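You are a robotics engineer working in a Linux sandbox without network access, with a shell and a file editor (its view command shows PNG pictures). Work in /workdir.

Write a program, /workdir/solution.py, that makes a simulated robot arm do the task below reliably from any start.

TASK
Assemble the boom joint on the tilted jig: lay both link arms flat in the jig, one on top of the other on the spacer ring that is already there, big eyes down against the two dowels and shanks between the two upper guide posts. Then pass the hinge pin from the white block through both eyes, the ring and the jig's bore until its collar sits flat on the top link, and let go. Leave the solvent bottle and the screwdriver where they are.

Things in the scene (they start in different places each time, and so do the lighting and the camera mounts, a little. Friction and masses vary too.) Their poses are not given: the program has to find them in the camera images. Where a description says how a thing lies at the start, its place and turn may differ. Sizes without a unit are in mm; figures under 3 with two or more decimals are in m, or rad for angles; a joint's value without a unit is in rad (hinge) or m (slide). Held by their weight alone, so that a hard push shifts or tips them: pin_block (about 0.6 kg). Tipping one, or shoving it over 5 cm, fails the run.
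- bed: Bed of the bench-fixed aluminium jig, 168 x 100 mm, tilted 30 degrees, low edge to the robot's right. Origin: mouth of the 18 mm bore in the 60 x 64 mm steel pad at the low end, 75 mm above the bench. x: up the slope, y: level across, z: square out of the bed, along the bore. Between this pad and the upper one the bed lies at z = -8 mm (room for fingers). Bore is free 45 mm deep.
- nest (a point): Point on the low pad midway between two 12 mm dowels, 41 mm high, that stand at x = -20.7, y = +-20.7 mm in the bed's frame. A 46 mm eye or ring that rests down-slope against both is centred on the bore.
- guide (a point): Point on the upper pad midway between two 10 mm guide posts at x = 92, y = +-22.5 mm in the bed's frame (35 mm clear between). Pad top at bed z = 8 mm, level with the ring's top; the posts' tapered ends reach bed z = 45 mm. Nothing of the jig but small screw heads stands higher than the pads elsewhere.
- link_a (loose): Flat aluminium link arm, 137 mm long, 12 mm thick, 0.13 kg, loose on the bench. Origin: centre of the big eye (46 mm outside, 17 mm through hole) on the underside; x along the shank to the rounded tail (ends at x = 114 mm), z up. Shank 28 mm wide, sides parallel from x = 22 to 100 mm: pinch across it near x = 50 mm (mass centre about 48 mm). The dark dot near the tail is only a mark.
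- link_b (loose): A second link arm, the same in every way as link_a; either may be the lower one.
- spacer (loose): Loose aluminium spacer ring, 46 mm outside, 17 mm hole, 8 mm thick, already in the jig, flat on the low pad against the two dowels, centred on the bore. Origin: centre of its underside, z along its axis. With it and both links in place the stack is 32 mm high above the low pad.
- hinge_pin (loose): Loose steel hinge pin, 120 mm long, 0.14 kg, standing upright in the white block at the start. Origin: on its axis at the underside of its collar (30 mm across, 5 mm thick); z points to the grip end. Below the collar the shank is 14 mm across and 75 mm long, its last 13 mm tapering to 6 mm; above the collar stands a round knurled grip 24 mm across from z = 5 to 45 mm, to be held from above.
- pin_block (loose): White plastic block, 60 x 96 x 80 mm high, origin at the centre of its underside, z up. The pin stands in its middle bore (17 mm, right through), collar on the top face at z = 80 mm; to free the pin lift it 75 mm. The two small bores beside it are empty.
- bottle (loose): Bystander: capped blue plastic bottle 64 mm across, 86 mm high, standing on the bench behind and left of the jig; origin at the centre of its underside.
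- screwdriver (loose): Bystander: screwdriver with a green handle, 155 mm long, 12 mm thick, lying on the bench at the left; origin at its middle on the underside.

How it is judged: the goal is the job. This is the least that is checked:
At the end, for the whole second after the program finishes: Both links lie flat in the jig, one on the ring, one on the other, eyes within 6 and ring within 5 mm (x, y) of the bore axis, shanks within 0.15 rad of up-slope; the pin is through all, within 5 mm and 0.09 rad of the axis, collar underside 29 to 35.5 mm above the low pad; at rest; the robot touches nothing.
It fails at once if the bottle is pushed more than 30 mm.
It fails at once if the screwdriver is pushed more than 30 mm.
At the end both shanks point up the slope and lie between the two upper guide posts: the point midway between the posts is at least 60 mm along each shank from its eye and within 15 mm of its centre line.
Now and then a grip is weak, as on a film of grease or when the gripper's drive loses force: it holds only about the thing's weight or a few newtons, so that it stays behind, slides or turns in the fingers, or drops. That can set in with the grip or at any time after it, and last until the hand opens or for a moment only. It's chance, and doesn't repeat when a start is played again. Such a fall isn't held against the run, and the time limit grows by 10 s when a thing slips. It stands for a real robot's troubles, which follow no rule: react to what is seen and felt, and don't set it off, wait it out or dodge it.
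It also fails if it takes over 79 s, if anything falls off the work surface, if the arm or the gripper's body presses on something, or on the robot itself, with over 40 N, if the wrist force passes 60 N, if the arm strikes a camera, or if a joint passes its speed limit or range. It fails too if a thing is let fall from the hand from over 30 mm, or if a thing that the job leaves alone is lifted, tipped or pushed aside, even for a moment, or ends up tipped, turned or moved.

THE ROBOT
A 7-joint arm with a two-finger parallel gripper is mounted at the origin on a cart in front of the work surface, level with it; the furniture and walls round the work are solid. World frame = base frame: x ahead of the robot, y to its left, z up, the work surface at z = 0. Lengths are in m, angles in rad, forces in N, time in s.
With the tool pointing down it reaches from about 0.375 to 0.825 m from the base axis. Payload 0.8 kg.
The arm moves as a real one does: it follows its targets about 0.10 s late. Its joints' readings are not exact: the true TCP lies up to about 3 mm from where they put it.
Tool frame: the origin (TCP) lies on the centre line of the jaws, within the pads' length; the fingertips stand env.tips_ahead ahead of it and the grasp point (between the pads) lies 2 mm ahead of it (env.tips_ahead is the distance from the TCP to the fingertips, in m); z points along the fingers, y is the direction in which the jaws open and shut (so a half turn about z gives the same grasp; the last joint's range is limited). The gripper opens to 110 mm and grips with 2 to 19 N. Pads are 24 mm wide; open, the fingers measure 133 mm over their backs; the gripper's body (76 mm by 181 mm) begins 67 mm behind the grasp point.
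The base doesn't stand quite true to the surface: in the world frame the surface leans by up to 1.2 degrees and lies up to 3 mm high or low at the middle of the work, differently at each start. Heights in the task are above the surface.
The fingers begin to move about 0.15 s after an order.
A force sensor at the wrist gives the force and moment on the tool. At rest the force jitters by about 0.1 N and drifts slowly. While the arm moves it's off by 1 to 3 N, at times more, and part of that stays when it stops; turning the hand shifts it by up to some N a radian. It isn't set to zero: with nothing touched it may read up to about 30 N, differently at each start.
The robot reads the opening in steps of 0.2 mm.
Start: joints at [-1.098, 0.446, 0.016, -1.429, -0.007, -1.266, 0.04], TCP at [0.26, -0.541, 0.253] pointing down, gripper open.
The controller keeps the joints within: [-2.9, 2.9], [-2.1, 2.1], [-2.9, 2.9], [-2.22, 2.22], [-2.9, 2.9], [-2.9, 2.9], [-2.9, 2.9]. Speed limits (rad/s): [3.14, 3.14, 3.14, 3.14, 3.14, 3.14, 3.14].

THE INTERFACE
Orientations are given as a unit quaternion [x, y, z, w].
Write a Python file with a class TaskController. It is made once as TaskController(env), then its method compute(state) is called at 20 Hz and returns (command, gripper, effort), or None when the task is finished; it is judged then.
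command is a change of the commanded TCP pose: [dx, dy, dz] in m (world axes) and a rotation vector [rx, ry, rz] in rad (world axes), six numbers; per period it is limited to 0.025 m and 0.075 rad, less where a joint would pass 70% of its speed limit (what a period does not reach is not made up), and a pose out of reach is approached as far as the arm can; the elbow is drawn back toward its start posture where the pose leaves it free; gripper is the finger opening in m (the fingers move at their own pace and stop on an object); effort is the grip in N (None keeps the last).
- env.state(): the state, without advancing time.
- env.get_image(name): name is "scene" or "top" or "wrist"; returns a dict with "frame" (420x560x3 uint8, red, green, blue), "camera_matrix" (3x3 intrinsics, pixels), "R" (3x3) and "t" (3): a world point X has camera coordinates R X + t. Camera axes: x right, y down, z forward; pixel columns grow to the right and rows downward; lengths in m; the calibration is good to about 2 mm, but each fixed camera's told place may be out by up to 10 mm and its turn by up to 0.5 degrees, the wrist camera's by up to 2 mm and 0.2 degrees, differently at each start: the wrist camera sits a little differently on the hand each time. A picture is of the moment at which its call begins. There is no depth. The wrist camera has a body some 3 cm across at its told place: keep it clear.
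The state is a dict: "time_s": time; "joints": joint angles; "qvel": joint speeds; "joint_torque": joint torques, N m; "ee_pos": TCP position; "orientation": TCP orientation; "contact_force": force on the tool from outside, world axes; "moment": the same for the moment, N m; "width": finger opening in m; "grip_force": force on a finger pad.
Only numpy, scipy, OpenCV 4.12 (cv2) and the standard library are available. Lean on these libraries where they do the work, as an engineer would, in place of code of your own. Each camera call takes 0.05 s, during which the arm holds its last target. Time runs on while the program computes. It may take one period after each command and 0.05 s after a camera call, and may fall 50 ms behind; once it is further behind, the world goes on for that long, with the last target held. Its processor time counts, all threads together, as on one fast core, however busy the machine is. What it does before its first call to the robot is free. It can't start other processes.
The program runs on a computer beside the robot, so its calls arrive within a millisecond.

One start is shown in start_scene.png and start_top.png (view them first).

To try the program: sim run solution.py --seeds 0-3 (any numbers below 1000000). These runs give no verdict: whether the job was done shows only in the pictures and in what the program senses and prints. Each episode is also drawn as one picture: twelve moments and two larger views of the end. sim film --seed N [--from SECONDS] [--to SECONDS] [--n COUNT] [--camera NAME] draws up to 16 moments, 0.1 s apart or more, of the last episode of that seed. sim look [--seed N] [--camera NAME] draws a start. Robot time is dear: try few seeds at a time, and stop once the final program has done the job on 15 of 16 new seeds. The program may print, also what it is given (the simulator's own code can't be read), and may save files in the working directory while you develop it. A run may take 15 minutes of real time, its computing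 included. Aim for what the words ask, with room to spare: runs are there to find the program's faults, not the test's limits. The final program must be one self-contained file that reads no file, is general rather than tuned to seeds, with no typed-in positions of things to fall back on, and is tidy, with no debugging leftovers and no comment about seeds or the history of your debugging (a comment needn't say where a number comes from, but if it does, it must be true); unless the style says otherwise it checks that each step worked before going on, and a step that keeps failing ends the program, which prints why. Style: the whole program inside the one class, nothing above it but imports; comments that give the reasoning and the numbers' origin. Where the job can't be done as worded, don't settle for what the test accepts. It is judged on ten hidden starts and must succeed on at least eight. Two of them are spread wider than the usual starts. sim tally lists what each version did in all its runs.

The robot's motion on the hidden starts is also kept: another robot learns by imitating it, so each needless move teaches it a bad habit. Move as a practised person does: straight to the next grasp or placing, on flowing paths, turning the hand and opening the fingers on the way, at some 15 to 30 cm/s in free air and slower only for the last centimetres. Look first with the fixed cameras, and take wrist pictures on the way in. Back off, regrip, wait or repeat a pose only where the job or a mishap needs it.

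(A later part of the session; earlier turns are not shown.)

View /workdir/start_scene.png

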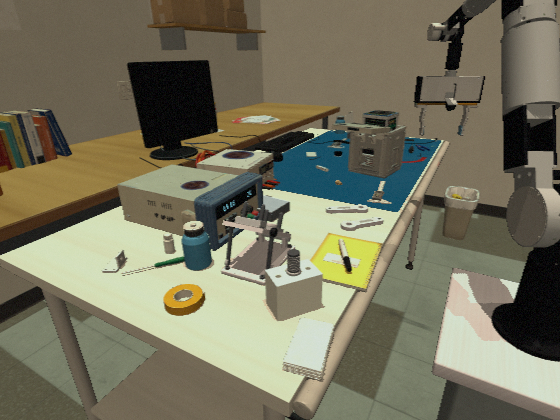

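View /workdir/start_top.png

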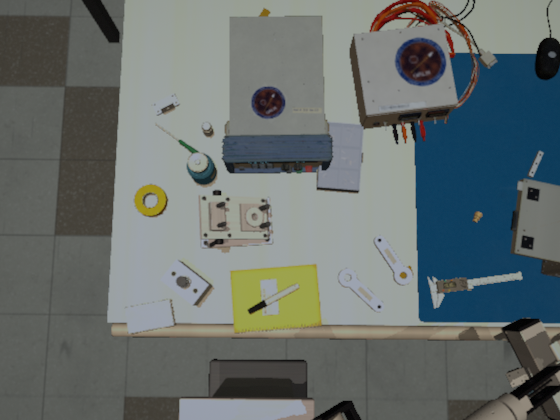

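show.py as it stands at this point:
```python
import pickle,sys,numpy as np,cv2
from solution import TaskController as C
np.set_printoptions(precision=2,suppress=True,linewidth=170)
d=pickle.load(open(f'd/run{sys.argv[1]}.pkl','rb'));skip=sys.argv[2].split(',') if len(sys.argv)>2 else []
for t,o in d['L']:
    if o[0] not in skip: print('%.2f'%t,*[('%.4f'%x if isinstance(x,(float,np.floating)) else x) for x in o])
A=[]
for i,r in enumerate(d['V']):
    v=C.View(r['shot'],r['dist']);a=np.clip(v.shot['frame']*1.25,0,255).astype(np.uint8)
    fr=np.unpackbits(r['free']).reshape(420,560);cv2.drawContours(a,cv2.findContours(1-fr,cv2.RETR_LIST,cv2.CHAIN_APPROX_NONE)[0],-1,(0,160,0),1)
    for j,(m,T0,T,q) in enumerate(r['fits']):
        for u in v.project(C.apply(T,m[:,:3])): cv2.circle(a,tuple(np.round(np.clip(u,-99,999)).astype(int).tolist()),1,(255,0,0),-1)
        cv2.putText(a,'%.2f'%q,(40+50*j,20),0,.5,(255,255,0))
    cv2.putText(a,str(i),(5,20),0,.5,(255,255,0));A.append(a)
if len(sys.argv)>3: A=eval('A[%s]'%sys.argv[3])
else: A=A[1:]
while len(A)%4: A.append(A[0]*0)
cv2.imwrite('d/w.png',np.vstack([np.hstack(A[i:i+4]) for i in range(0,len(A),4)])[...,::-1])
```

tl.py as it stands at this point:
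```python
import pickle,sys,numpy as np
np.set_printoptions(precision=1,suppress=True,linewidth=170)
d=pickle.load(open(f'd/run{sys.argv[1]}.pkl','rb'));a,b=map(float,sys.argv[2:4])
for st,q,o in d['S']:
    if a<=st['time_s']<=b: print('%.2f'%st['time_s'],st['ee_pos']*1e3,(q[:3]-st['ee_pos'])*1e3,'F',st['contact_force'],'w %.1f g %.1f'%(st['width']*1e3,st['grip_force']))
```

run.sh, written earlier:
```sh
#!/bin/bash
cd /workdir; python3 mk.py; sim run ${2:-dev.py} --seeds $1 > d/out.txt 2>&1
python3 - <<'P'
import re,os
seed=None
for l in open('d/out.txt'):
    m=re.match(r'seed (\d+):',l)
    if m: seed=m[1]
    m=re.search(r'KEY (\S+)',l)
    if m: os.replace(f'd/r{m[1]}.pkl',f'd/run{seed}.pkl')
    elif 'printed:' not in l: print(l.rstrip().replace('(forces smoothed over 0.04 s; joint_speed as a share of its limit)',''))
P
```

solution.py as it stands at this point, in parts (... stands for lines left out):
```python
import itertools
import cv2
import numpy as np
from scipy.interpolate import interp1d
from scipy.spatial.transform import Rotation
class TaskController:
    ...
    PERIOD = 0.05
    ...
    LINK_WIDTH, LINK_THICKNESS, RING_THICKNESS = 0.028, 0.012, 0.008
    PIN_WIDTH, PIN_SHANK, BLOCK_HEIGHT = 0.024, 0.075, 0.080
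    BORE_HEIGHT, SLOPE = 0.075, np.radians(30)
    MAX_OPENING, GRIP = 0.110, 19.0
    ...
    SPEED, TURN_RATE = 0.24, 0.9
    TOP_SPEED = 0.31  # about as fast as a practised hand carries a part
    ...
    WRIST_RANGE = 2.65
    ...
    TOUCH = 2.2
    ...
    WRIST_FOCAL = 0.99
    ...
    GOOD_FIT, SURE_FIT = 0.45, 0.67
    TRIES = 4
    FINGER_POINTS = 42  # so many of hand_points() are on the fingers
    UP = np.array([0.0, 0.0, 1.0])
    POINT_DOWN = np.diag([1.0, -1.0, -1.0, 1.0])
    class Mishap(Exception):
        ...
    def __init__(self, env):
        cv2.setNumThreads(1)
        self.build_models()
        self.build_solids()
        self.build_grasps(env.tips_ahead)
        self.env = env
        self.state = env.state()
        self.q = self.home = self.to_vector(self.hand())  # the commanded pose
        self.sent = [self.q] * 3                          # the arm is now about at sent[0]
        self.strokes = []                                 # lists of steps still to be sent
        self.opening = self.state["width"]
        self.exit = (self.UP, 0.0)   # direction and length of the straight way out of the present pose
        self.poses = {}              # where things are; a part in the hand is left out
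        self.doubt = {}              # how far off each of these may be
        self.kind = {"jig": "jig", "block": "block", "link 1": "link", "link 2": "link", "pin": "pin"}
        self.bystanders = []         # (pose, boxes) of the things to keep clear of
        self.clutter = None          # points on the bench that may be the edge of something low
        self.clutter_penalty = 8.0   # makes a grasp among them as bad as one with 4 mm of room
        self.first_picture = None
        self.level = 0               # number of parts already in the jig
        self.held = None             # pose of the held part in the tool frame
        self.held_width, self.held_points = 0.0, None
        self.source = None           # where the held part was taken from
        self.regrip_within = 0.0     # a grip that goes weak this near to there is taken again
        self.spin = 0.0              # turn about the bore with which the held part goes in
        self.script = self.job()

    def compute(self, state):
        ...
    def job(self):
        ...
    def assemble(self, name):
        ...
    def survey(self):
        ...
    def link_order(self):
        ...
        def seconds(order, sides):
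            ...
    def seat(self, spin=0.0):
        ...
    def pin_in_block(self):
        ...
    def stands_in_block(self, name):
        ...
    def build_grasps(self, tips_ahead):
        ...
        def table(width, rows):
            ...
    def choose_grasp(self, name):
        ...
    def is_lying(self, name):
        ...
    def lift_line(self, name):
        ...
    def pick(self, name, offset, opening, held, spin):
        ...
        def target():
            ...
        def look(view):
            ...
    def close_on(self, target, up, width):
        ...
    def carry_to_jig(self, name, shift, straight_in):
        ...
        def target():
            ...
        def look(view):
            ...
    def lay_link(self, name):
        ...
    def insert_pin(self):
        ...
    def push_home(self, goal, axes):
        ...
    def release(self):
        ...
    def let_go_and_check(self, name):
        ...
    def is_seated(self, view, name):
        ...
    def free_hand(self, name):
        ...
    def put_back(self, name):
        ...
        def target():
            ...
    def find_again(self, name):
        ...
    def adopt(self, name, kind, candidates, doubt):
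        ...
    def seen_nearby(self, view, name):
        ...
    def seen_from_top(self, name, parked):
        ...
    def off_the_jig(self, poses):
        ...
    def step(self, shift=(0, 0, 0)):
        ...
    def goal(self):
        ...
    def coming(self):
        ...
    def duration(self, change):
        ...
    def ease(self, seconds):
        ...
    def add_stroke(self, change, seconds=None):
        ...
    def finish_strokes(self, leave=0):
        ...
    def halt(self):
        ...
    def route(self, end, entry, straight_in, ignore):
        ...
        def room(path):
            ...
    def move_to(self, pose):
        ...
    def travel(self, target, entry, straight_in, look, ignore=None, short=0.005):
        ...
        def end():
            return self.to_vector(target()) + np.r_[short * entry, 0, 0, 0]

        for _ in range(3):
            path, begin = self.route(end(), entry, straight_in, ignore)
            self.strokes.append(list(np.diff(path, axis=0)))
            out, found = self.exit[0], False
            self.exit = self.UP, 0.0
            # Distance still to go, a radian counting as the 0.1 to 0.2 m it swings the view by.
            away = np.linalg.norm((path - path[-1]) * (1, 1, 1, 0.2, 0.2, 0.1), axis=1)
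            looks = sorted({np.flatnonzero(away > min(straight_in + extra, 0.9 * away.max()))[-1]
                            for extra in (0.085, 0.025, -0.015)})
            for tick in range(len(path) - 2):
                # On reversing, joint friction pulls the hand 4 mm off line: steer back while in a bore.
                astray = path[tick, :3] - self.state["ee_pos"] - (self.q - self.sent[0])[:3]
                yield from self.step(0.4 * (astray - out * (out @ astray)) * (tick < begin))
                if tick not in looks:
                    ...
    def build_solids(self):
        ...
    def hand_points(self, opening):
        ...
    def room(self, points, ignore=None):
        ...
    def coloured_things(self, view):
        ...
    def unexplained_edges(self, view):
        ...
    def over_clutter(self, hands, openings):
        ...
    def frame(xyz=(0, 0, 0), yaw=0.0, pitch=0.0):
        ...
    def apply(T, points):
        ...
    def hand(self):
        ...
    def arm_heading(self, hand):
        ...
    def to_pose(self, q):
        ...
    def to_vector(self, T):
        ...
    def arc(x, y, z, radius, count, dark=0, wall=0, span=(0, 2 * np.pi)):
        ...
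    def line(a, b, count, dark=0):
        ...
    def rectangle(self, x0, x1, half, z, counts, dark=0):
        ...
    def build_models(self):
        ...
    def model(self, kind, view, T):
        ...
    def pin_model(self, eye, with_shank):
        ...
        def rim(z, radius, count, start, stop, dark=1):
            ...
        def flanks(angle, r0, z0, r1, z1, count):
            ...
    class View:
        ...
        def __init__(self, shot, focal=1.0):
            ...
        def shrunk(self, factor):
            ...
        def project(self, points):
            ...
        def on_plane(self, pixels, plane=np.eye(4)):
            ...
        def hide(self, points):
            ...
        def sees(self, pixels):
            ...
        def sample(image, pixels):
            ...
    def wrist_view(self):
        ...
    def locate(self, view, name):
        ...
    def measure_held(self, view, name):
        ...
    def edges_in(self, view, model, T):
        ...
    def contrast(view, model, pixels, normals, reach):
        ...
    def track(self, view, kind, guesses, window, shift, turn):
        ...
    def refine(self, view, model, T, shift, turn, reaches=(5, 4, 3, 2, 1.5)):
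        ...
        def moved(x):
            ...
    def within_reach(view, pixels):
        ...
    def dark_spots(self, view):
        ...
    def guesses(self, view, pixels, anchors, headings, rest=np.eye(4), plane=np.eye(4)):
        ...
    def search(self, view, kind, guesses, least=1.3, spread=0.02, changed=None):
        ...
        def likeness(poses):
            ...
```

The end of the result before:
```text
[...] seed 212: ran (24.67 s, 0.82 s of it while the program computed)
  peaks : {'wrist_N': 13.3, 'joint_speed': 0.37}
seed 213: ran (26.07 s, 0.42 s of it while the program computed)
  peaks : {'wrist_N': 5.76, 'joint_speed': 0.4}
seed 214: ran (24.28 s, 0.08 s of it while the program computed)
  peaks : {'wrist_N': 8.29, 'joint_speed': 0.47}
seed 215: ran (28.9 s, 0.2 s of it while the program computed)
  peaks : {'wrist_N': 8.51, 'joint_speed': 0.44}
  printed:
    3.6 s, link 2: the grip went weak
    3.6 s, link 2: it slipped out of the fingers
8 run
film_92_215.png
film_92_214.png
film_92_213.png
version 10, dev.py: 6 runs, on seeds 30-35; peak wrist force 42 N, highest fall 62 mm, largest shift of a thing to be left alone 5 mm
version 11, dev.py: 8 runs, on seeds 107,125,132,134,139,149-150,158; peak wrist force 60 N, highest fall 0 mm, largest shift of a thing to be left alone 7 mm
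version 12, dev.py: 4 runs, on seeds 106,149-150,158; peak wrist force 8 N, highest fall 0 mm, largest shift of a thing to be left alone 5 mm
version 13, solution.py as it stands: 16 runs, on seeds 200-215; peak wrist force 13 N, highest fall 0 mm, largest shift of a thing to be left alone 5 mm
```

```bash
cd /workdir && python3 - <<'P'
import cv2,glob,numpy as np
f=sorted(glob.glob('pics/film_*_20[0-9].png')+glob.glob('pics/film_*_21[0-5].png'),key=lambda x:x[-7:]);print(len(f),cv2.imread(f[0]).shape)
P
python3 - <<'P'
import pickle,numpy as np,cv2
from solution import TaskController as C
np.set_printoptions(precision=1,suppress=True,linewidth=170)
for s in (106,149,150,158,107,134,125,139,132):
    d=pickle.load(open(f'/workdir/d/run{s}.pkl','rb'));v=C.View(d['V'][0]['shot']);w=C.View(d['fin']['top'])
    B=[o[2] for t,o in d['L'] if o[0]=='search' and o[1]=='block'][0];T=C.frame(B[:3]/1e3,np.radians(B[3]))
    c=C.__new__(C);c.build_models();m=c.models['block'];m=m[m[:,2]<.1]
    r=[c.refine(x,m,T,(.005,.005,0),(0,0,.1),(3,2,1.5,1))[0] for x in (v,w)]
    print(s,(r[1]-r[0])[:2,3]*1e3)
P
python3 show.py 149 route,held,track 1:2 | tail -3;  python3 tl.py 149 16.3 18.3
```

View /workdir/pics/film_92_215.png

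```text
16 (1125, 1200, 3)
106 [-3.1  1.9]
149 [-3.5  2.9]
150 [-3.3  1.4]
158 [-3.6 -1.8]
107 [-3.5  0.6]
134 [-6.6  0. ]
125 [-2.6  1.5]
139 [-3.2  0.6]
132 [-4.   0.1]
14.56 grasp pin [  0.   0.  26.  45.   0. 180.] 0.0480 -2.3562
21.01 push True
21.01 release [ 0.16 -0.13 -0.49  0.21 -0.06 -0.01]
16.36 [ 484.1 -311.   153. ] [ -2.5   2.4 -16.5] F [-4.   8.2 -2.1] w 48.0 g 0.0
16.41 [ 483.9 -311.5  147.3] [ -2.3   3.1 -18.3] F [-3.5  6.3 -2.1] w 48.0 g 0.0
16.46 [ 483.7 -311.3  140.3] [ -2.1   3.2 -17.9] F [-2.5  7.3 -1.9] w 48.0 g 0.0
16.51 [ 483.3 -310.5  132.6] [ -1.6   2.6 -15.6] F [-3.9  7.8 -3.1] w 48.0 g 0.0
16.56 [ 482.9 -309.5  125.2] [ -1.1   1.8 -12.4] F [-4.3  6.7 -3.2] w 48.0 g 0.0
16.61 [ 482.4 -308.7  119. ] [-0.7  1.  -8.8] F [-3.6  7.  -3.3] w 48.0 g 0.0
16.66 [ 482.1 -308.1  114.4] [-0.9  0.9 -7. ] F [-2.8  6.8 -3.1] w 48.0 g 0.0
16.71 [ 481.9 -307.9  111. ] [-0.6  0.6 -4.9] F [-2.9  7.2 -2.4] w 48.0 g 0.0
16.76 [ 481.7 -307.7  108.6] [-0.2  0.3 -3.7] F [-3.2  7.3 -2.7] w 48.0 g 0.0
16.81 [ 481.6 -307.7  107.1] [-0.2  0.4 -3.3] F [-2.5  7.2 -2.6] w 48.0 g 0.0
16.86 [ 481.7 -307.8  105.9] [-0.3  0.5 -2.4] F [-3.1  7.2 -3.2] w 48.0 g 0.0
16.91 [ 481.7 -307.8  105.1] [-0.2  0.5 -1.7] F [-3.1  7.1 -3.1] w 48.0 g 0.0
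16.96 [ 481.7 -307.8  104.7] [-0.2  0.5 -1.6] F [-2.9  7.2 -3. ] w 45.0 g 0.0
17.01 [ 481.7 -307.8  104.4] [-0.2  0.6 -1.2] F [-3.   7.2 -3.1] w 39.2 g 0.0
17.06 [ 481.7 -307.7  104.1] [-0.2  0.5 -0.8] F [-3.1  7.3 -2.8] w 32.5 g 0.0
17.11 [ 481.6 -307.7  103.8] [-0.1  0.5 -0.5] F [-2.8  6.9 -2.3] w 25.7 g 0.7
17.16 [ 481.7 -307.8  103.8] [-0.2  0.6 -0.2] F [-3.8  7.6  0.9] w 23.6 g 19.0
17.21 [ 481.8 -307.9  103.7] [-0.4  0.9  1.2] F [-3.8  7.8  3. ] w 23.6 g 19.0
17.26 [ 481.8 -307.8  103.8] [-0.4  1.   5.1] F [-2.6  6.4 -1.5] w 23.6 g 19.0
17.31 [ 481.  -307.1  104.6] [ 0.4  0.4 10.5] F [-2.3  6.5 -5.9] w 23.6 g 19.0
17.36 [ 479.7 -306.4  107.4] [ 1.9 -0.4 16. ] F [-2.3  5.5 -5.8] w 23.6 g 19.0
17.41 [ 477.7 -304.9  112.5] [ 4.5 -2.2 20.8] F [-3.   7.3 -6.5] w 23.6 g 19.0
17.46 [ 477.1 -304.5  120.5] [ 6.3 -3.4 24.3] F [-4.   7.5 -6.5] w 23.6 g 19.0
17.51 [ 477.7 -304.8  130.6] [ 6.8 -3.8 26.7] F [-4.7  6.3 -6.1] w 23.6 g 19.0
17.56 [ 478.9 -305.5  142.2] [ 6.2 -3.5 28.6] F [-2.7  6.2 -5.8] w 23.6 g 19.0
17.61 [ 480.1 -306.1  154.9] [ 5.6 -2.4 30. ] F [-2.7  6.1 -4.6] w 23.6 g 19.0
17.66 [ 481.  -306.3  168.3] [ 6.3 -0.9 31.1] F [-3.8  5.8 -3.9] w 23.6 g 19.0
17.71 [ 482.  -305.8  182.5] [ 8.1  0.8 31.7] F [-3.7  5.7 -4.1] w 23.6 g 19.0
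17.76 [ 483.6 -304.7  197.2] [10.   2.7 31.8] F [-3.8  6.4 -3.6] w 23.6 g 19.0
17.81 [ 486.5 -302.6  212. ] [11.4  4.1 31.3] F [-3.3  6.3 -4.5] w 23.6 g 19.0
17.86 [ 490.3 -299.8  226.6] [12.6  5.3 30.2] F [-1.8  6.1 -5.4] w 23.6 g 19.0
17.91 [ 494.9 -296.4  240.9] [13.5  6.9 27.6] F [-2.2  5.2 -4.3] w 23.6 g 19.0
17.96 [ 500.1 -292.3  255.5] [14.1  8.9 21.9] F [-0.4  7.1 -3.5] w 23.6 g 19.0
18.01 [ 505.9 -287.5  268. ] [14.3 11.3 15.5] F [-1.4  6.9 -3.1] w 23.6 g 19.0
18.06 [ 512.1 -281.6  277.2] [14.4 13.4  9.1] F [-2.9  4.8 -2.5] w 23.6 g 19.0
18.11 [ 518.4 -274.7  283.1] [14.4 15.1  2.9] F [-2.2  6.6 -2.8] w 23.6 g 19.0
18.16 [ 524.7 -266.9  285.7] [14.3 16.5 -3.4] F [-2.2  7.2 -2.7] w 23.6 g 19.0
18.21 [ 531.1 -258.4  284.9] [14.  17.4 -8.5] F [-4.   7.  -2.3] w 23.6 g 19.0
18.26 [ 537.3 -249.3  281.3] [ 13.6  17.9 -11.3] F [-3.3  5.1 -3.3] w 23.6 g 19.0
```

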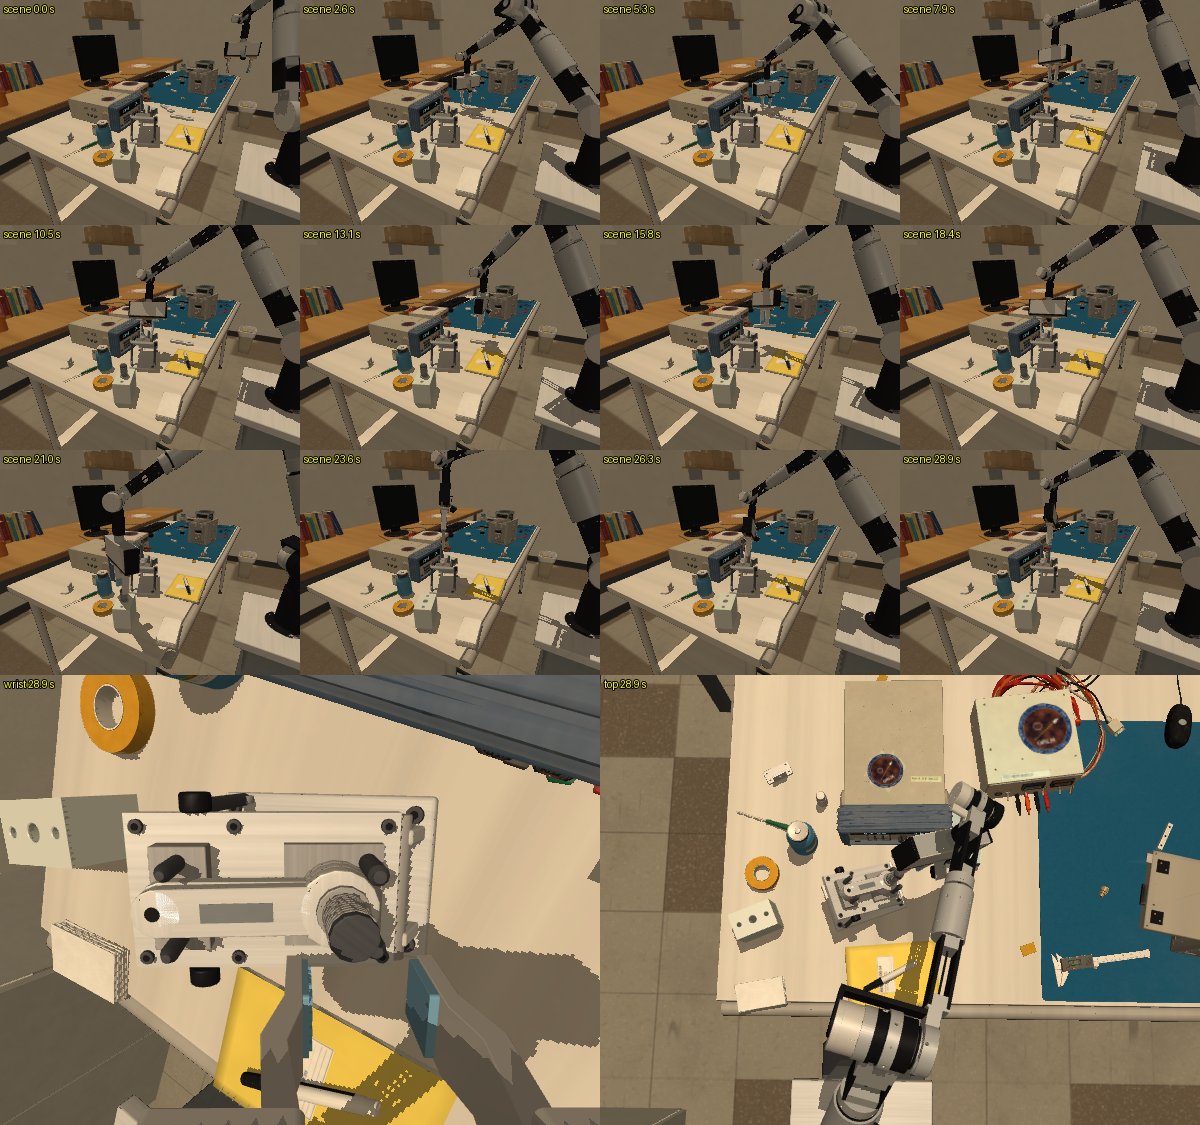

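```bash
cd /workdir && cat > tk.py <<'P'
import pickle,numpy as np,cv2,sys
from solution import TaskController as C
np.set_printoptions(precision=1,suppress=True,linewidth=200,floatmode='fixed',sign=' ')
for s in sys.argv[1:]:
    d=pickle.load(open(f'/workdir/d/run{s}.pkl','rb'));v=C.View(d['V'][0]['shot']);w=C.View(d['fin']['top'])
    B=[o[2] for t,o in d['L'] if o[0]=='search' and o[1]=='block'][0];T=C.frame(B[:3]/1e3,np.radians(B[3]))
    c=C.__new__(C);c.build_models();m=c.models['block'];m=m[m[:,2]<.1]
    r=[c.refine(x,m,T,(.005,.005,0),(0,0,.1),(3,2,1.5,1))[0] for x in (v,w)]
    t0=[t for t,o in d['L'] if o[0]=='grasp' and o[1]=='pin'][-1];t1=[t for t,o in d['L'] if o[0]=='route' and t>t0+.5][0]
    S=[x for x in d['S'] if x[0]['time_s']>=t1-1e-6][:14];P=np.array([x[0]['ee_pos'] for x in S]);Q=np.array([x[1][:3] for x in S])
    e=P[0,:2]/np.linalg.norm(P[0,:2]);n=np.array([-e[1],e[0]])
    print(s,'r %.2f'%np.linalg.norm(P[0,:2]),'block',np.array([e,n])@(r[1]-r[0])[:2,3]*1e3)
    print('  z  ',(P[:,2]-P[0,2])*1e3);print('  rad',(P-P[0])[:,:2]@e*1e3);print('  cmd',(Q-Q[0])[:,:2]@e*1e3);print('  tan',(P-P[0])[:,:2]@n*1e3)
P
python3 tk.py 106 149 150 158 107 134 125 139 132 3 7 9
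```

```text
106 r 0.56 block [-3.6  0.4]
  z   [ 0.0 -0.0 -0.0  0.3  2.5  7.2 14.6 23.7 33.7 44.0 54.2 64.2 74.2 83.6]
  rad [ 0.0  0.1  0.0 -1.3 -2.5 -4.8 -5.2 -4.4 -3.0 -2.1 -1.8 -1.4 -0.1  0.8]
  cmd [ 0.0 -0.1 -0.3 -0.3  0.1  0.8  2.2  3.3  3.9  4.3  4.6  4.9  5.6  6.9]
  tan [ 0.0 -0.0 -0.0  0.2  0.6  0.7  0.5  0.3  0.2  0.1 -0.1 -0.1  0.5  1.2]
149 r 0.57 block [-4.5  0.5]
  z   [  0.0  -0.0   0.0   0.8   3.7   8.8  16.7  26.8  38.4  51.1  64.6  78.8  93.4 108.2]
  rad [ 0.0  0.1  0.1 -1.0 -2.5 -4.9 -5.7 -5.0 -3.6 -2.2 -1.4 -0.9 -0.0  1.2]
  cmd [ 0.0 -0.2 -0.4 -0.4 -0.1  0.6  1.9  3.2  4.0  4.2  4.9  6.0  7.4  9.1]
  tan [ 0.0 -0.0 -0.0  0.2  0.0  0.2  0.3  0.4  0.4  0.5  0.9  1.8  3.6  6.9]
150 r 0.57 block [-3.6 -0.4]
  z   [ 0.0 -0.0  0.0  0.1  2.1  7.1 15.1 24.9 35.9 47.7 59.9 72.4 85.1 97.6]
  rad [ 0.0 -0.0 -0.1 -1.6 -3.3 -5.1 -5.1 -4.2 -2.9 -1.7 -1.0 -0.6 -0.7 -1.0]
  cmd [ 0.0 -0.2 -0.3 -0.3  0.2  1.1  2.4  3.4  4.0  4.4  4.2  3.7  3.0  2.0]
  tan [ 0.0  0.0  0.0  0.0  0.2  0.1  0.1  0.2  0.3  0.4  0.3  0.5  0.5  2.1]
158 r 0.58 block [-2.4 -3.3]
  z   [ 0.0  0.0 -0.0  0.2  2.1  6.6 14.1 23.5 33.4 43.6 54.0 64.2 74.3 83.5]
  rad [ 0.0  0.1  0.0 -1.3 -3.1 -5.3 -5.2 -4.0 -2.8 -1.8 -1.2 -0.6  0.3  0.9]
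  cmd [ 0.0 -0.2 -0.3 -0.3  0.1  1.0  2.4  3.4  3.9  4.3  4.5  4.7  5.1  5.8]
  tan [ 0.0 -0.4 -0.5 -1.3 -2.0 -2.8 -3.5 -3.9 -3.5 -2.8 -2.5 -2.5 -2.5 -2.1]
107 r 0.56 block [-3.2 -1.6]
  z   [ 0.0 -0.0  0.0  0.6  3.1  8.0 15.4 24.5 34.5 44.9 55.1 65.2 75.2 84.3]
  rad [ 0.0  0.1  0.1 -1.1 -2.3 -4.4 -4.9 -4.1 -2.8 -1.7 -1.3 -0.8  0.0  0.6]
  cmd [ 0.0 -0.1 -0.3 -0.3  0.1  0.8  2.0  3.1  3.7  4.0  4.2  4.4  4.9  5.7]
  tan [ 0.0 -0.0 -0.0  0.1  0.4  0.5  0.3  0.0 -0.0 -0.0 -0.1 -0.1  0.4  1.6]
134 r 0.61 block [-5.6 -3.5]
  z   [ 0.0 -0.0 -0.0  0.4  2.5  7.1 14.6 23.9 34.0 44.5 55.0 65.2 75.1 84.1]
  rad [ 0.0  0.1 -0.0 -1.1 -3.2 -5.2 -5.6 -4.6 -3.2 -1.9 -1.2 -0.6 -0.3 -0.1]
  cmd [ 0.0 -0.2 -0.4 -0.5 -0.3  0.7  2.0  3.1  3.7  4.0  4.1  4.1  4.2  4.2]
  tan [ 0.0 -0.2 -0.3 -0.6 -1.5 -2.8 -3.7 -4.0 -4.1 -3.9 -3.3 -2.8 -2.3 -1.4]
125 r 0.54 block [-3.0  0.1]
  z   [  0.0   0.0   0.0   0.1   2.0   7.0  14.8  23.9  33.9  44.3  54.8  64.9  74.8  83.9]
  rad [ 0.0 -0.0 -0.3 -1.8 -3.3 -4.5 -3.9 -2.7 -1.4 -0.5  0.0  0.2  0.6  1.0]
  cmd [ 0.0 -0.1 -0.1  0.0  0.7  1.7  2.8  3.5  3.8  4.0  3.9  4.2  5.1  6.4]
  tan [ 0.0  0.0  0.0  0.0  0.2  0.1  0.0 -0.0  0.1  0.2  0.2  0.3  0.4  0.7]
139 r 0.49 block [-3.1 -1.1]
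  z   [ 0.0 -0.0 -0.0  0.3  2.4  7.4 14.8 23.8 33.7 44.0 54.3 64.4 74.3 83.4]
  rad [ 0.0  0.0 -0.1 -1.2 -3.7 -5.5 -5.3 -4.1 -2.7 -1.6 -1.2 -0.8  0.1  1.1]
  cmd [ 0.0 -0.2 -0.3 -0.3  0.1  1.2  2.6  3.5  4.1  4.4  4.5  5.0  6.6  9.0]
  tan [ 0.0 -0.4 -1.0 -1.5 -1.9 -2.1 -2.2 -2.3 -2.3 -2.4 -2.4 -2.5 -2.4 -1.9]
132 r 0.51 block [-3.5 -2.0]
  z   [ 0.0 -0.0  0.0  0.3  2.4  7.4 14.9 23.9 33.7 43.8 54.1 64.3 74.4 83.6]
  rad [ 0.0  0.0 -0.1 -1.4 -3.3 -4.9 -4.6 -3.6 -2.4 -1.9 -1.5 -0.9  0.4  1.4]
  cmd [ 0.0 -0.1 -0.2 -0.2  0.3  1.4  2.6  3.5  4.0  4.3  4.6  5.0  5.9  7.4]
  tan [ 0.0 -0.6 -1.2 -1.6 -2.1 -2.4 -2.7 -2.7 -2.7 -2.7 -2.8 -2.9 -2.9 -2.3]
3 r 0.62 block [-3.0  0.0]
  z   [ 0.0 -0.0  0.0  0.7  3.4  8.2 15.7 25.0 35.1 45.4 55.7 65.9 76.0 85.5]
  rad [ 0.0  0.1  0.1 -1.0 -2.0 -4.1 -4.8 -3.9 -2.5 -1.9 -1.3 -0.6  0.2  0.4]
  cmd [ 0.0 -0.1 -0.2 -0.3  0.1  0.7  1.9  3.0  3.6  3.8  4.2  4.0  3.6  2.9]
  tan [ 0.0 -0.1 -0.0  0.2  0.5  0.6  0.5  0.2  0.1  0.0 -0.1  0.0  0.5  1.5]
7 r 0.56 block [-4.4 -0.2]
  z   [ 0.0 -0.0 -0.0  0.4  2.8  7.6 15.0 24.1 34.1 44.4 54.6 64.7 74.7 83.9]
  rad [ 0.0  0.1  0.1 -1.2 -2.6 -4.9 -5.3 -4.4 -2.9 -2.1 -1.7 -1.1 -0.0  0.6]
  cmd [ 0.0 -0.2 -0.3 -0.3  0.0  0.8  2.1  3.3  3.9  4.2  4.5  4.6  4.9  5.3]
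  tan [ 0.0 -0.0 -0.0  0.2  0.7  0.6  0.4  0.2  0.1  0.0 -0.1 -0.1  0.5  1.6]
9 r 0.51 block [-2.5 -0.2]
  z   [  0.0  -0.0   0.0   0.5   3.0   8.7  17.1  27.2  38.7  51.3  64.8  79.0  93.7 108.6]
  rad [ 0.0 -0.2 -0.6 -1.8 -2.8 -2.5 -1.6 -0.6  0.3  1.0  1.4  1.8  2.2  2.8]
  cmd [ 0.0  0.2  0.5  0.9  1.7  2.7  3.3  3.7  3.9  4.0  4.1  4.4  4.8  5.3]
  tan [ 0.0 -0.0  0.1  0.4  0.3  0.1 -0.0 -0.1 -0.1  0.0 -0.0 -0.0 -1.3 -4.4]
```

```bash
cd /workdir && cp solution.py d/v3.py && python3 - <<'P'
s=open('solution.py').read()
def rep(a,b):
    global s
    assert s.count(a)==1,(a,s.count(a))
    s=s.replace(a,b)
rep('''            for tick in range(len(path) - 2):
                # On reversing, joint friction pulls the hand 4 mm off line: steer back while in a bore.
                astray = path[tick, :3] - self.state["ee_pos"] - (self.q - self.sent[0])[:3]
                yield from self.step(0.4 * (astray - out * (out @ astray)) * (tick < begin))
''','''            # Measured: as the arm starts to lift, joint friction pulls the hand 5 mm towards the base
            # in 0.2 s, enough to drag the pin block along. Lead the target outwards by as much, and
            # steer out what remains until the part is free.
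            line = path[:, :3] - path[0, :3] + self.coming() - (path[-1] - path[0])[:3]
            lead = np.interp(np.arange(-2, len(path)), (0, 4), (0, 0.005))
            outwards = np.r_[path[0, :2], 0] / np.linalg.norm(path[0, :2])
            for tick in range(len(path) - 2):
                astray = line[tick] - self.state["ee_pos"] - (self.q - self.sent[0])[:3]
                astray += outwards * (lead[tick + 2] - lead[tick])
                steer = 0.4 * astray + outwards * (lead[tick + 3] - lead[tick + 2])
                yield from self.step((steer - out * (out @ steer)) * (tick < begin))
''')
rep('''            line = path[:, :3] - path[0, :3] + self.coming() - (path[-1] - path[0])[:3]
''','''            line = path[:, :3] + self.state["ee_pos"] - self.sent[0][:3]
''')
open('solution.py','w').write(s)
P
./run.sh 134,158,149,139 && python3 tk.py 134 158 149 139
```

```text
seed 134: ran (27.47 s, 0.92 s of it while the program computed)
  peaks : {'wrist_N': 8.94, 'joint_speed': 0.49}
    level 3 t 26.0
seed 158: ran (24.09 s, 0.24 s of it while the program computed)
  peaks : {'wrist_N': 8.74, 'joint_speed': 0.49}
    level 3 t 22.6
seed 149: ran (23.89 s, 0.09 s of it while the program computed)
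  peaks : {'wrist_N': 8.34, 'joint_speed': 0.37}
    level 3 t 22.4
seed 139: ran (29.96 s, 0.36 s of it while the program computed)
  peaks : {'wrist_N': 7.89, 'joint_speed': 0.49}
    level 3 t 28.5
4 run
134 r 0.61 block [-0.9 -0.0]
  z   [ 0.0 -0.0 -0.0  0.1  1.6  6.2 13.8 23.1 33.1 43.5 54.0 64.3 74.1 83.1]
  rad [ 0.0  0.0 -0.0 -1.1 -2.0 -1.7 -0.2  1.2  1.8  1.9  1.7  1.4  1.2  1.2]
  cmd [ 0.0  1.2  2.5  3.7  5.4  6.0  6.2  5.9  5.5  5.0  4.6  4.6  4.6  4.7]
  tan [ 0.0  0.0  0.0 -0.0  0.0  0.0  0.0  0.0 -0.0 -0.0 -0.0  0.0  0.3  1.0]
158 r 0.58 block [ 0.0 -2.0]
  z   [ 0.0 -0.0 -0.0  0.2  1.9  6.6 13.9 22.8 32.7 43.0 53.6 64.0 73.9 82.9]
  rad [ 0.0  0.1 -0.1 -1.4 -2.0 -1.2  0.0  1.0  1.5  1.7  1.7  1.8  1.8  2.1]
  cmd [ 0.0  1.2  2.5  3.8  5.6  6.1  6.2  5.9  5.6  5.2  4.9  5.0  5.4  6.1]
  tan [ 0.0 -0.4 -0.5 -1.1 -1.3 -1.6 -1.5 -1.3 -1.1 -0.9 -0.9 -1.1 -1.0 -0.7]
149 r 0.57 block [-1.4  0.2]
  z   [  0.0  -0.0  -0.0   0.1   2.3   8.0  16.4  26.7  38.0  50.3  63.1  76.3  89.8 103.3]
  rad [ 0.0  0.1  0.1 -1.3 -2.3 -1.8 -0.2  1.1  1.7  1.7  1.7  1.9  2.5  3.5]
  cmd [  0.0   1.2   2.5   3.7   5.5   6.2   6.5   6.2   5.8   6.0   6.5   7.4   8.6  10.0]
  tan [ 0.0 -0.0 -0.1 -0.1 -0.1  0.0  0.1  0.1  0.1  0.2  0.4  1.3  2.6  5.3]
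139 r 0.49 block [-1.3 -0.5]
  z   [ 0.0 -0.0 -0.0  0.2  2.3  7.5 14.9 23.8 33.6 43.9 54.4 64.6 74.4 83.3]
  rad [ 0.0  0.0 -0.3 -1.4 -2.2 -1.4 -0.0  1.0  1.4  1.5  1.5  1.4  1.5  2.3]
  cmd [ 0.0  1.2  2.5  3.9  5.6  6.2  6.4  6.1  5.8  5.4  5.1  5.6  7.1  9.5]
  tan [ 0.0 -0.5 -0.9 -1.2 -1.3 -1.5 -1.6 -1.5 -1.5 -1.6 -1.7 -1.9 -1.8 -1.3]
```

```bash
cd /workdir && python3 mk.py && sed 's/self.clutter_penalty = 8.0/self.clutter_penalty = 0.0/' dev.py > dev2.py && ./run.sh 149,150 dev2.py; INJECT='[(2,-0.13)]' ./run.sh 25,28,36
```

```text
seed 149: ran (28.32 s, 0.17 s of it while the program computed)
  peaks : {'wrist_N': 13.82, 'joint_speed': 0.37}
    3.0 s, link 2: a finger came down on something
    5.8 s, link 2: it slipped out of the fingers
    level 3 t 26.9
seed 150: ran (45.61 s, 0.16 s of it while the program computed)
  peaks : {'wrist_N': 26.69, 'joint_speed': 0.48}
    10.9 s, link 1: a finger came down on something
    16.8 s, link 1: the wrist camera does not show what it should
    level 3 t 44.2
2 run
seed 25: ran (49.43 s, 1.38 s of it while the program computed)
  peaks : {'wrist_N': 8.73, 'joint_speed': 0.51}
    inject [2, -0.13]
    22.4 s, pin: it slipped out of the fingers
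    32.3 s, pin: the fingers closed to 20 mm
    38.3 s, pin: the wrist camera does not show what it should
    44.4 s, pin: the wrist camera does not show what it should
    Giving up: pin is not in place after 4 tries
    level 2 t 48.0
seed 28: ran (27.27 s, 0.28 s of it while the program computed)
  peaks : {'wrist_N': 8.01, 'joint_speed': 0.5}
    inject [2, -0.13]
    19.8 s, pin: it slipped out of the fingers
    Giving up: there is no room for the hand where pin lies
    level 2 t 25.8
seed 36: ran (43.67 s, 0.57 s of it while the program computed)
  peaks : {'wrist_N': 6.67, 'joint_speed': 0.42}
    inject [2, -0.13]
    20.8 s, pin: it slipped out of the fingers
    30.2 s, pin: the fingers closed to 28 mm
    level 3 t 42.2
3 run
```

```bash
cd /workdir && python3 show.py 150 route 8:20 | awk '$1>9 && $1<30' | cut -c1-150; cp d/w.png d/w1.png; python3 show.py 25 route,held 21:37 | awk '$1>22' | cut -c1-150;  python3 - <<'P'
import cv2,numpy as np
a=cv2.imread('d/w1.png');b=cv2.imread('d/w.png');cv2.imwrite('d/w.png',np.vstack([a,b]))
P
```

View /workdir/d/w.png

```text
9.45 track 8 link 0.8889 [ 467.18  233.99   -2.73 -136.58   -0.02   -0.  ] [ 2.74 -0.86 -4.17]
9.80 track 9 link 0.8556 [ 467.29  233.99   -2.64 -136.33   -0.1    -0.01] [-0.08  0.07  0.1 ]
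10.05 track 10 link 0.8278 [ 467.35  234.14   -2.31 -136.29   -0.19   -0.  ] [-0.14 -0.06  0.33]
11.50 search link [ 468.06  234.47   -0.   -136.98    0.     -0.  ]
11.50 search link [250.39 394.88  -0.   -39.85   0.    -0.  ]
11.50 search link [360.76 261.96   0.   -71.28  -0.    -0.  ]
11.50 track 11 link 0.7944 [ 467.49  234.75   -0.69 -136.23    0.27    0.34] [ 0.22 -0.59 -0.69]
11.50 track 11 link 0.2083 [251.39 395.82  -0.61 -39.91  -0.79  -0.14] [ 0.17  1.36 -0.61]
11.50 track 11 link 0.4162 [360.55 261.7   -2.68 -70.85  -2.07  -0.08] [ 0.18 -0.28 -2.68]
11.50 grasp link 1 [ 34. -24.  17. 180.   0. 180.] 0.0880 0.0000
11.85 track 12 link 0.8111 [ 467.52  234.69   -0.71 -136.25    0.27    0.35] [ 0.02  0.06 -0.01]
12.15 track 13 link 0.8167 [ 467.58  234.61   -0.75 -136.27    0.27    0.35] [ 0.02  0.1  -0.04]
15.60 track 14 link 0.2000 [528.44  66.11 193.39 131.9  -16.91 -13.33] [ 1.25  0.22 -0.07]
15.60 track 14 link 0.2870 [531.2   67.97 195.24 137.03 -15.28 -14.72] [ 1.33 -3.42  1.02]
15.60 held False [ 34.  -0.  17. 180.   0. 180.]
15.60 track 14 jig 0.8239 [543.79  31.75  75.74  90.79 -29.42  -0.08] [-0.32 -0.34  0.53]
16.35 track 15 link 0.2261 [541.32   5.11 156.6   96.45 -28.86  -2.49] [ 1.25  0.05 -0.18]
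16.35 track 15 link 0.2870 [541.46   5.47 155.61  96.56 -30.77  -2.54] [ 1.09 -0.08 -1.22]
16.35 held False [ 34.  -0.  17. 180.   0. 180.]
16.35 track 15 jig 0.8715 [543.39  31.14  76.01  90.75 -29.44  -0.09] [-0.4   0.41  0.53]
16.75 track 16 link 0.1897 [548.68  11.44 126.19  91.09 -29.17  -0.51] [ 1.02  0.52 -0.16]
16.75 track 16 link 0.3043 [550.78  10.54 127.28  93.06 -29.79  -1.47] [ 0.73 -1.57  1.23]
16.75 held False [ 34.  -0.  17. 180.   0. 180.]
16.75 track 16 jig 0.8251 [543.27  31.14  76.03  90.74 -29.47  -0.1 ] [0.01 0.11 0.01]
19.55 track 17 link 0.3391 [ 472.48  225.76  139.76 -148.69    2.6    -1.8 ] [ 2.78 -0.58 -0.57]
19.55 track 17 link 0.3947 [ 474.08  226.34  145.28 -148.9     9.33   -1.82] [ 0.86 -0.43  4.87]
19.55 held False [ 34.  -0.  17. 180.   0. 180.]
19.90 track 18 link 0.3217 [ 456.06  247.92   75.38 -138.86    1.32    0.01] [ 2.16 -0.7  -0.11]
19.90 track 18 link 0.3217 [ 456.06  247.92   75.38 -138.86    1.32    0.01] [ 2.16 -0.7  -0.11]
19.90 held False [ 34.  -0.  17. 180.   0. 180.]
20.65 release [ 157.57   89.29 -187.86  129.42  -19.17   22.96]
21.45 search link [ 440.68  236.28   -0.   -135.16    0.      0.  ]
21.45 search link [294.43  92.73  -0.    43.95   0.    -0.  ]
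21.45 track 19 link 0.4389 [ 440.62  237.69    5.75 -134.7     1.98    0.24] [-0.96 -1.04  5.75]
21.45 track 19 link 0.3472 [294.26  93.28   0.83  43.9   -0.42  -0.43] [0.26 0.51 0.83]
21.45 search link [550.63  15.89  -0.    85.46   0.    -0.  ]
26.00 search link [550.64  15.94  -0.    85.47   0.    -0.  ]
26.00 search link [ 450.7   238.69   -0.   -137.37    0.      0.  ]
26.00 grasp link 1 [ 34.   -12.    19.92 180.   -17.19 180.  ] 0.0640 0.0000
29.46 track 22 link 0.6222 [ 450.25  247.02    4.86 -137.86   -0.02   -0.03] [-5.31 -6.44  4.86]
23.04 track 21 jig 0.6799 [569.58 -25.77  79.72  86.88 -29.76  -0.14] [-0.17  0.04 -0.24]
23.04 track 21 pin head 0.0513 [569.57 -40.01 106.93 -44.13  20.45  22.1 ] [-0.23  1.42 -1.33]
23.04 track 21 block 0.0000 [ 522.02 -300.04    6.23 -116.35   -0.07   -0.27] [-0.  0.  0.]
23.04 track 21 block 0.0000 [ 522.02 -300.04    6.23 -116.35   -0.07   -0.27] [-0.  0.  0.]
23.04 track 21 pin head 0.1282 [570.64 -54.3  122.91  86.88 -29.84  -0.1 ] [ 48.24 245.82  36.68]
25.04 track 23 jig 0.7932 [571.47 -26.82  78.88  86.81 -29.75  -0.12] [-1.23 -1.94 -0.27]
25.04 track 23 pin head 0.1282 [567.86 -53.67 125.95 -44.19  20.46  22.1 ] [-1.34 -1.48 22.28]
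25.04 track 23 block 0.0000 [ 522.02 -300.04    6.23 -116.35   -0.07   -0.27] [-0.  0.  0.]
25.04 track 23 block 0.0000 [ 522.02 -300.04    6.23 -116.35   -0.07   -0.27] [-0.  0.  0.]
25.04 track 23 pin head 0.2051 [567.17 -51.44 123.58  86.81 -29.81   0.04] [ 44.77 248.68  37.36]
27.94 search fallen pin [ 514.29 -146.95   15.     67.42  -90.      0.  ]
27.94 search fallen pin [432.13 -40.09  15.   122.06 -90.     0.  ]
27.94 grasp pin [  6.76   0.    24.   180.   -70.   180.  ] 0.0480 0.0000
30.02 track 25 fallen pin 0.3256 [ 523.71 -149.41   23.11   66.27  -89.28   -1.15] [ 8.11 -9.63 -1.35]
30.02 track 25 fallen pin 0.7250 [ 549.63 -145.12   30.75   68.27  -86.22    0.85] [ 15.75 -31.93 -15.26]
30.37 track 26 fallen pin 0.6300 [ 548.57 -145.1    30.6    69.05  -83.87    2.45] [-0.17  1.    0.35]
30.62 track 27 fallen pin 0.6731 [ 549.08 -144.92   30.58   69.18  -83.56    2.9 ] [ 0.02 -0.43 -0.33]
32.92 track 28 block 0.4340 [ 522.59 -300.11    5.35 -115.97   -0.1    -0.26] [-0.2   0.55 -0.87]
32.92 track 28 block 0.4340 [ 522.52 -300.03    5.12 -116.09   -0.09   -0.27] [-0.23  0.46 -1.1 ]
32.92 track 28 pin head 0.0000 [ 522.4  -300.12   86.23    0.      0.      0.  ] [0. 0. 0.]
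35.52 search fallen pin [430.36 -36.58  15.   123.24 -90.     0.  ]
35.52 search fallen pin [ 510.39 -143.13   15.     65.77  -90.      0.  ]
35.52 grasp pin [  7.85  15.    24.   180.   -55.   180.  ] 0.0780 0.0000
37.67 track 31 fallen pin 0.3019 [436.74 -27.43  20.41 -56.93 -89.11 179.83] [  5.41 -10.35  -4.16]
37.67 track 31 fallen pin 0.3019 [436.74 -27.43  20.41 -56.93 -89.11 179.83] [  5.41 -10.35  -4.16]
38.02 track 32 fallen pin 0.2885 [426.56 -32.92  18.83 123.45 -89.33   0.21] [ 3.83  1.18 -5.14]
38.02 track 32 fallen pin 0.1923 [ 393.84  -55.36   19.64  -56.64  -89.62 -179.87] [ 4.64 40.85 -4.31]
38.27 track 33 fallen pin 0.3365 [424.2  -31.27  16.02 123.48 -88.13   0.24] [ 1.02  2.25 -7.82]
38.27 track 33 fallen pin 0.2895 [ 428.17  -35.58   24.25  -56.46  -89.61 -179.7 ] [ 9.25  1.29 -2.03]
38.92 track 34 block 0.0000 [ 522.02 -300.04    6.23 -116.35   -0.07   -0.27] [-0.  0.  0.]
38.92 track 34 block 0.0000 [ 522.02 -300.04    6.23 -116.35   -0.07   -0.27] [-0.  0.  0.]
38.92 track 34 pin head 0.0000 [ 522.4  -300.12   86.23    0.      0.      0.  ] [0. 0. 0.]
41.62 search fallen pin [432.24 -40.24  15.   122.1  -90.     0.  ]
41.62 search fallen pin [ 510.12 -144.17   15.     66.16  -90.      0.  ]
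41.62 grasp pin [  7.85  15.    24.   180.   -55.   180.  ] 0.0780 0.0000
43.78 track 37 fallen pin 0.3491 [ 438.12  -31.42   25.83  -57.76  -89.03 -179.85] [10.83 -9.66 -4.35]
43.78 track 37 fallen pin 0.3491 [ 438.12  -31.42   25.83  -57.76  -89.03 -179.85] [10.83 -9.66 -4.35]
44.13 track 38 fallen pin 0.2596 [437.61 -29.5   22.83 -58.15 -89.14 179.75] [  7.83 -10.25  -6.25]
44.13 track 38 fallen pin 0.1538 [397.54 -56.73  27.2  -58.   -89.55 179.9 ] [12.2  38.16 -4.47]
44.38 track 39 fallen pin 0.2456 [430.55 -44.18  19.59 121.93 -89.29  -0.17] [4.59 3.53 2.44]
44.38 track 39 fallen pin 0.2328 [ 392.    -51.14   29.75  -57.8   -87.72 -179.9 ] [ 14.75  39.88 -12.15]
45.03 track 40 block 0.0000 [ 522.02 -300.04    6.23 -116.35   -0.07   -0.27] [-0.  0.  0.]
45.03 track 40 block 0.0000 [ 522.02 -300.04    6.23 -116.35   -0.07   -0.27] [-0.  0.  0.]
45.03 track 40 pin head 0.0000 [ 522.4  -300.12   86.23    0.      0.      0.  ] [0. 0. 0.]
47.73 search fallen pin [ 510.11 -144.48   15.     66.3   -90.      0.  ]
47.73 search fallen pin [432.33 -40.42  15.   122.05 -90.     0.  ]
```

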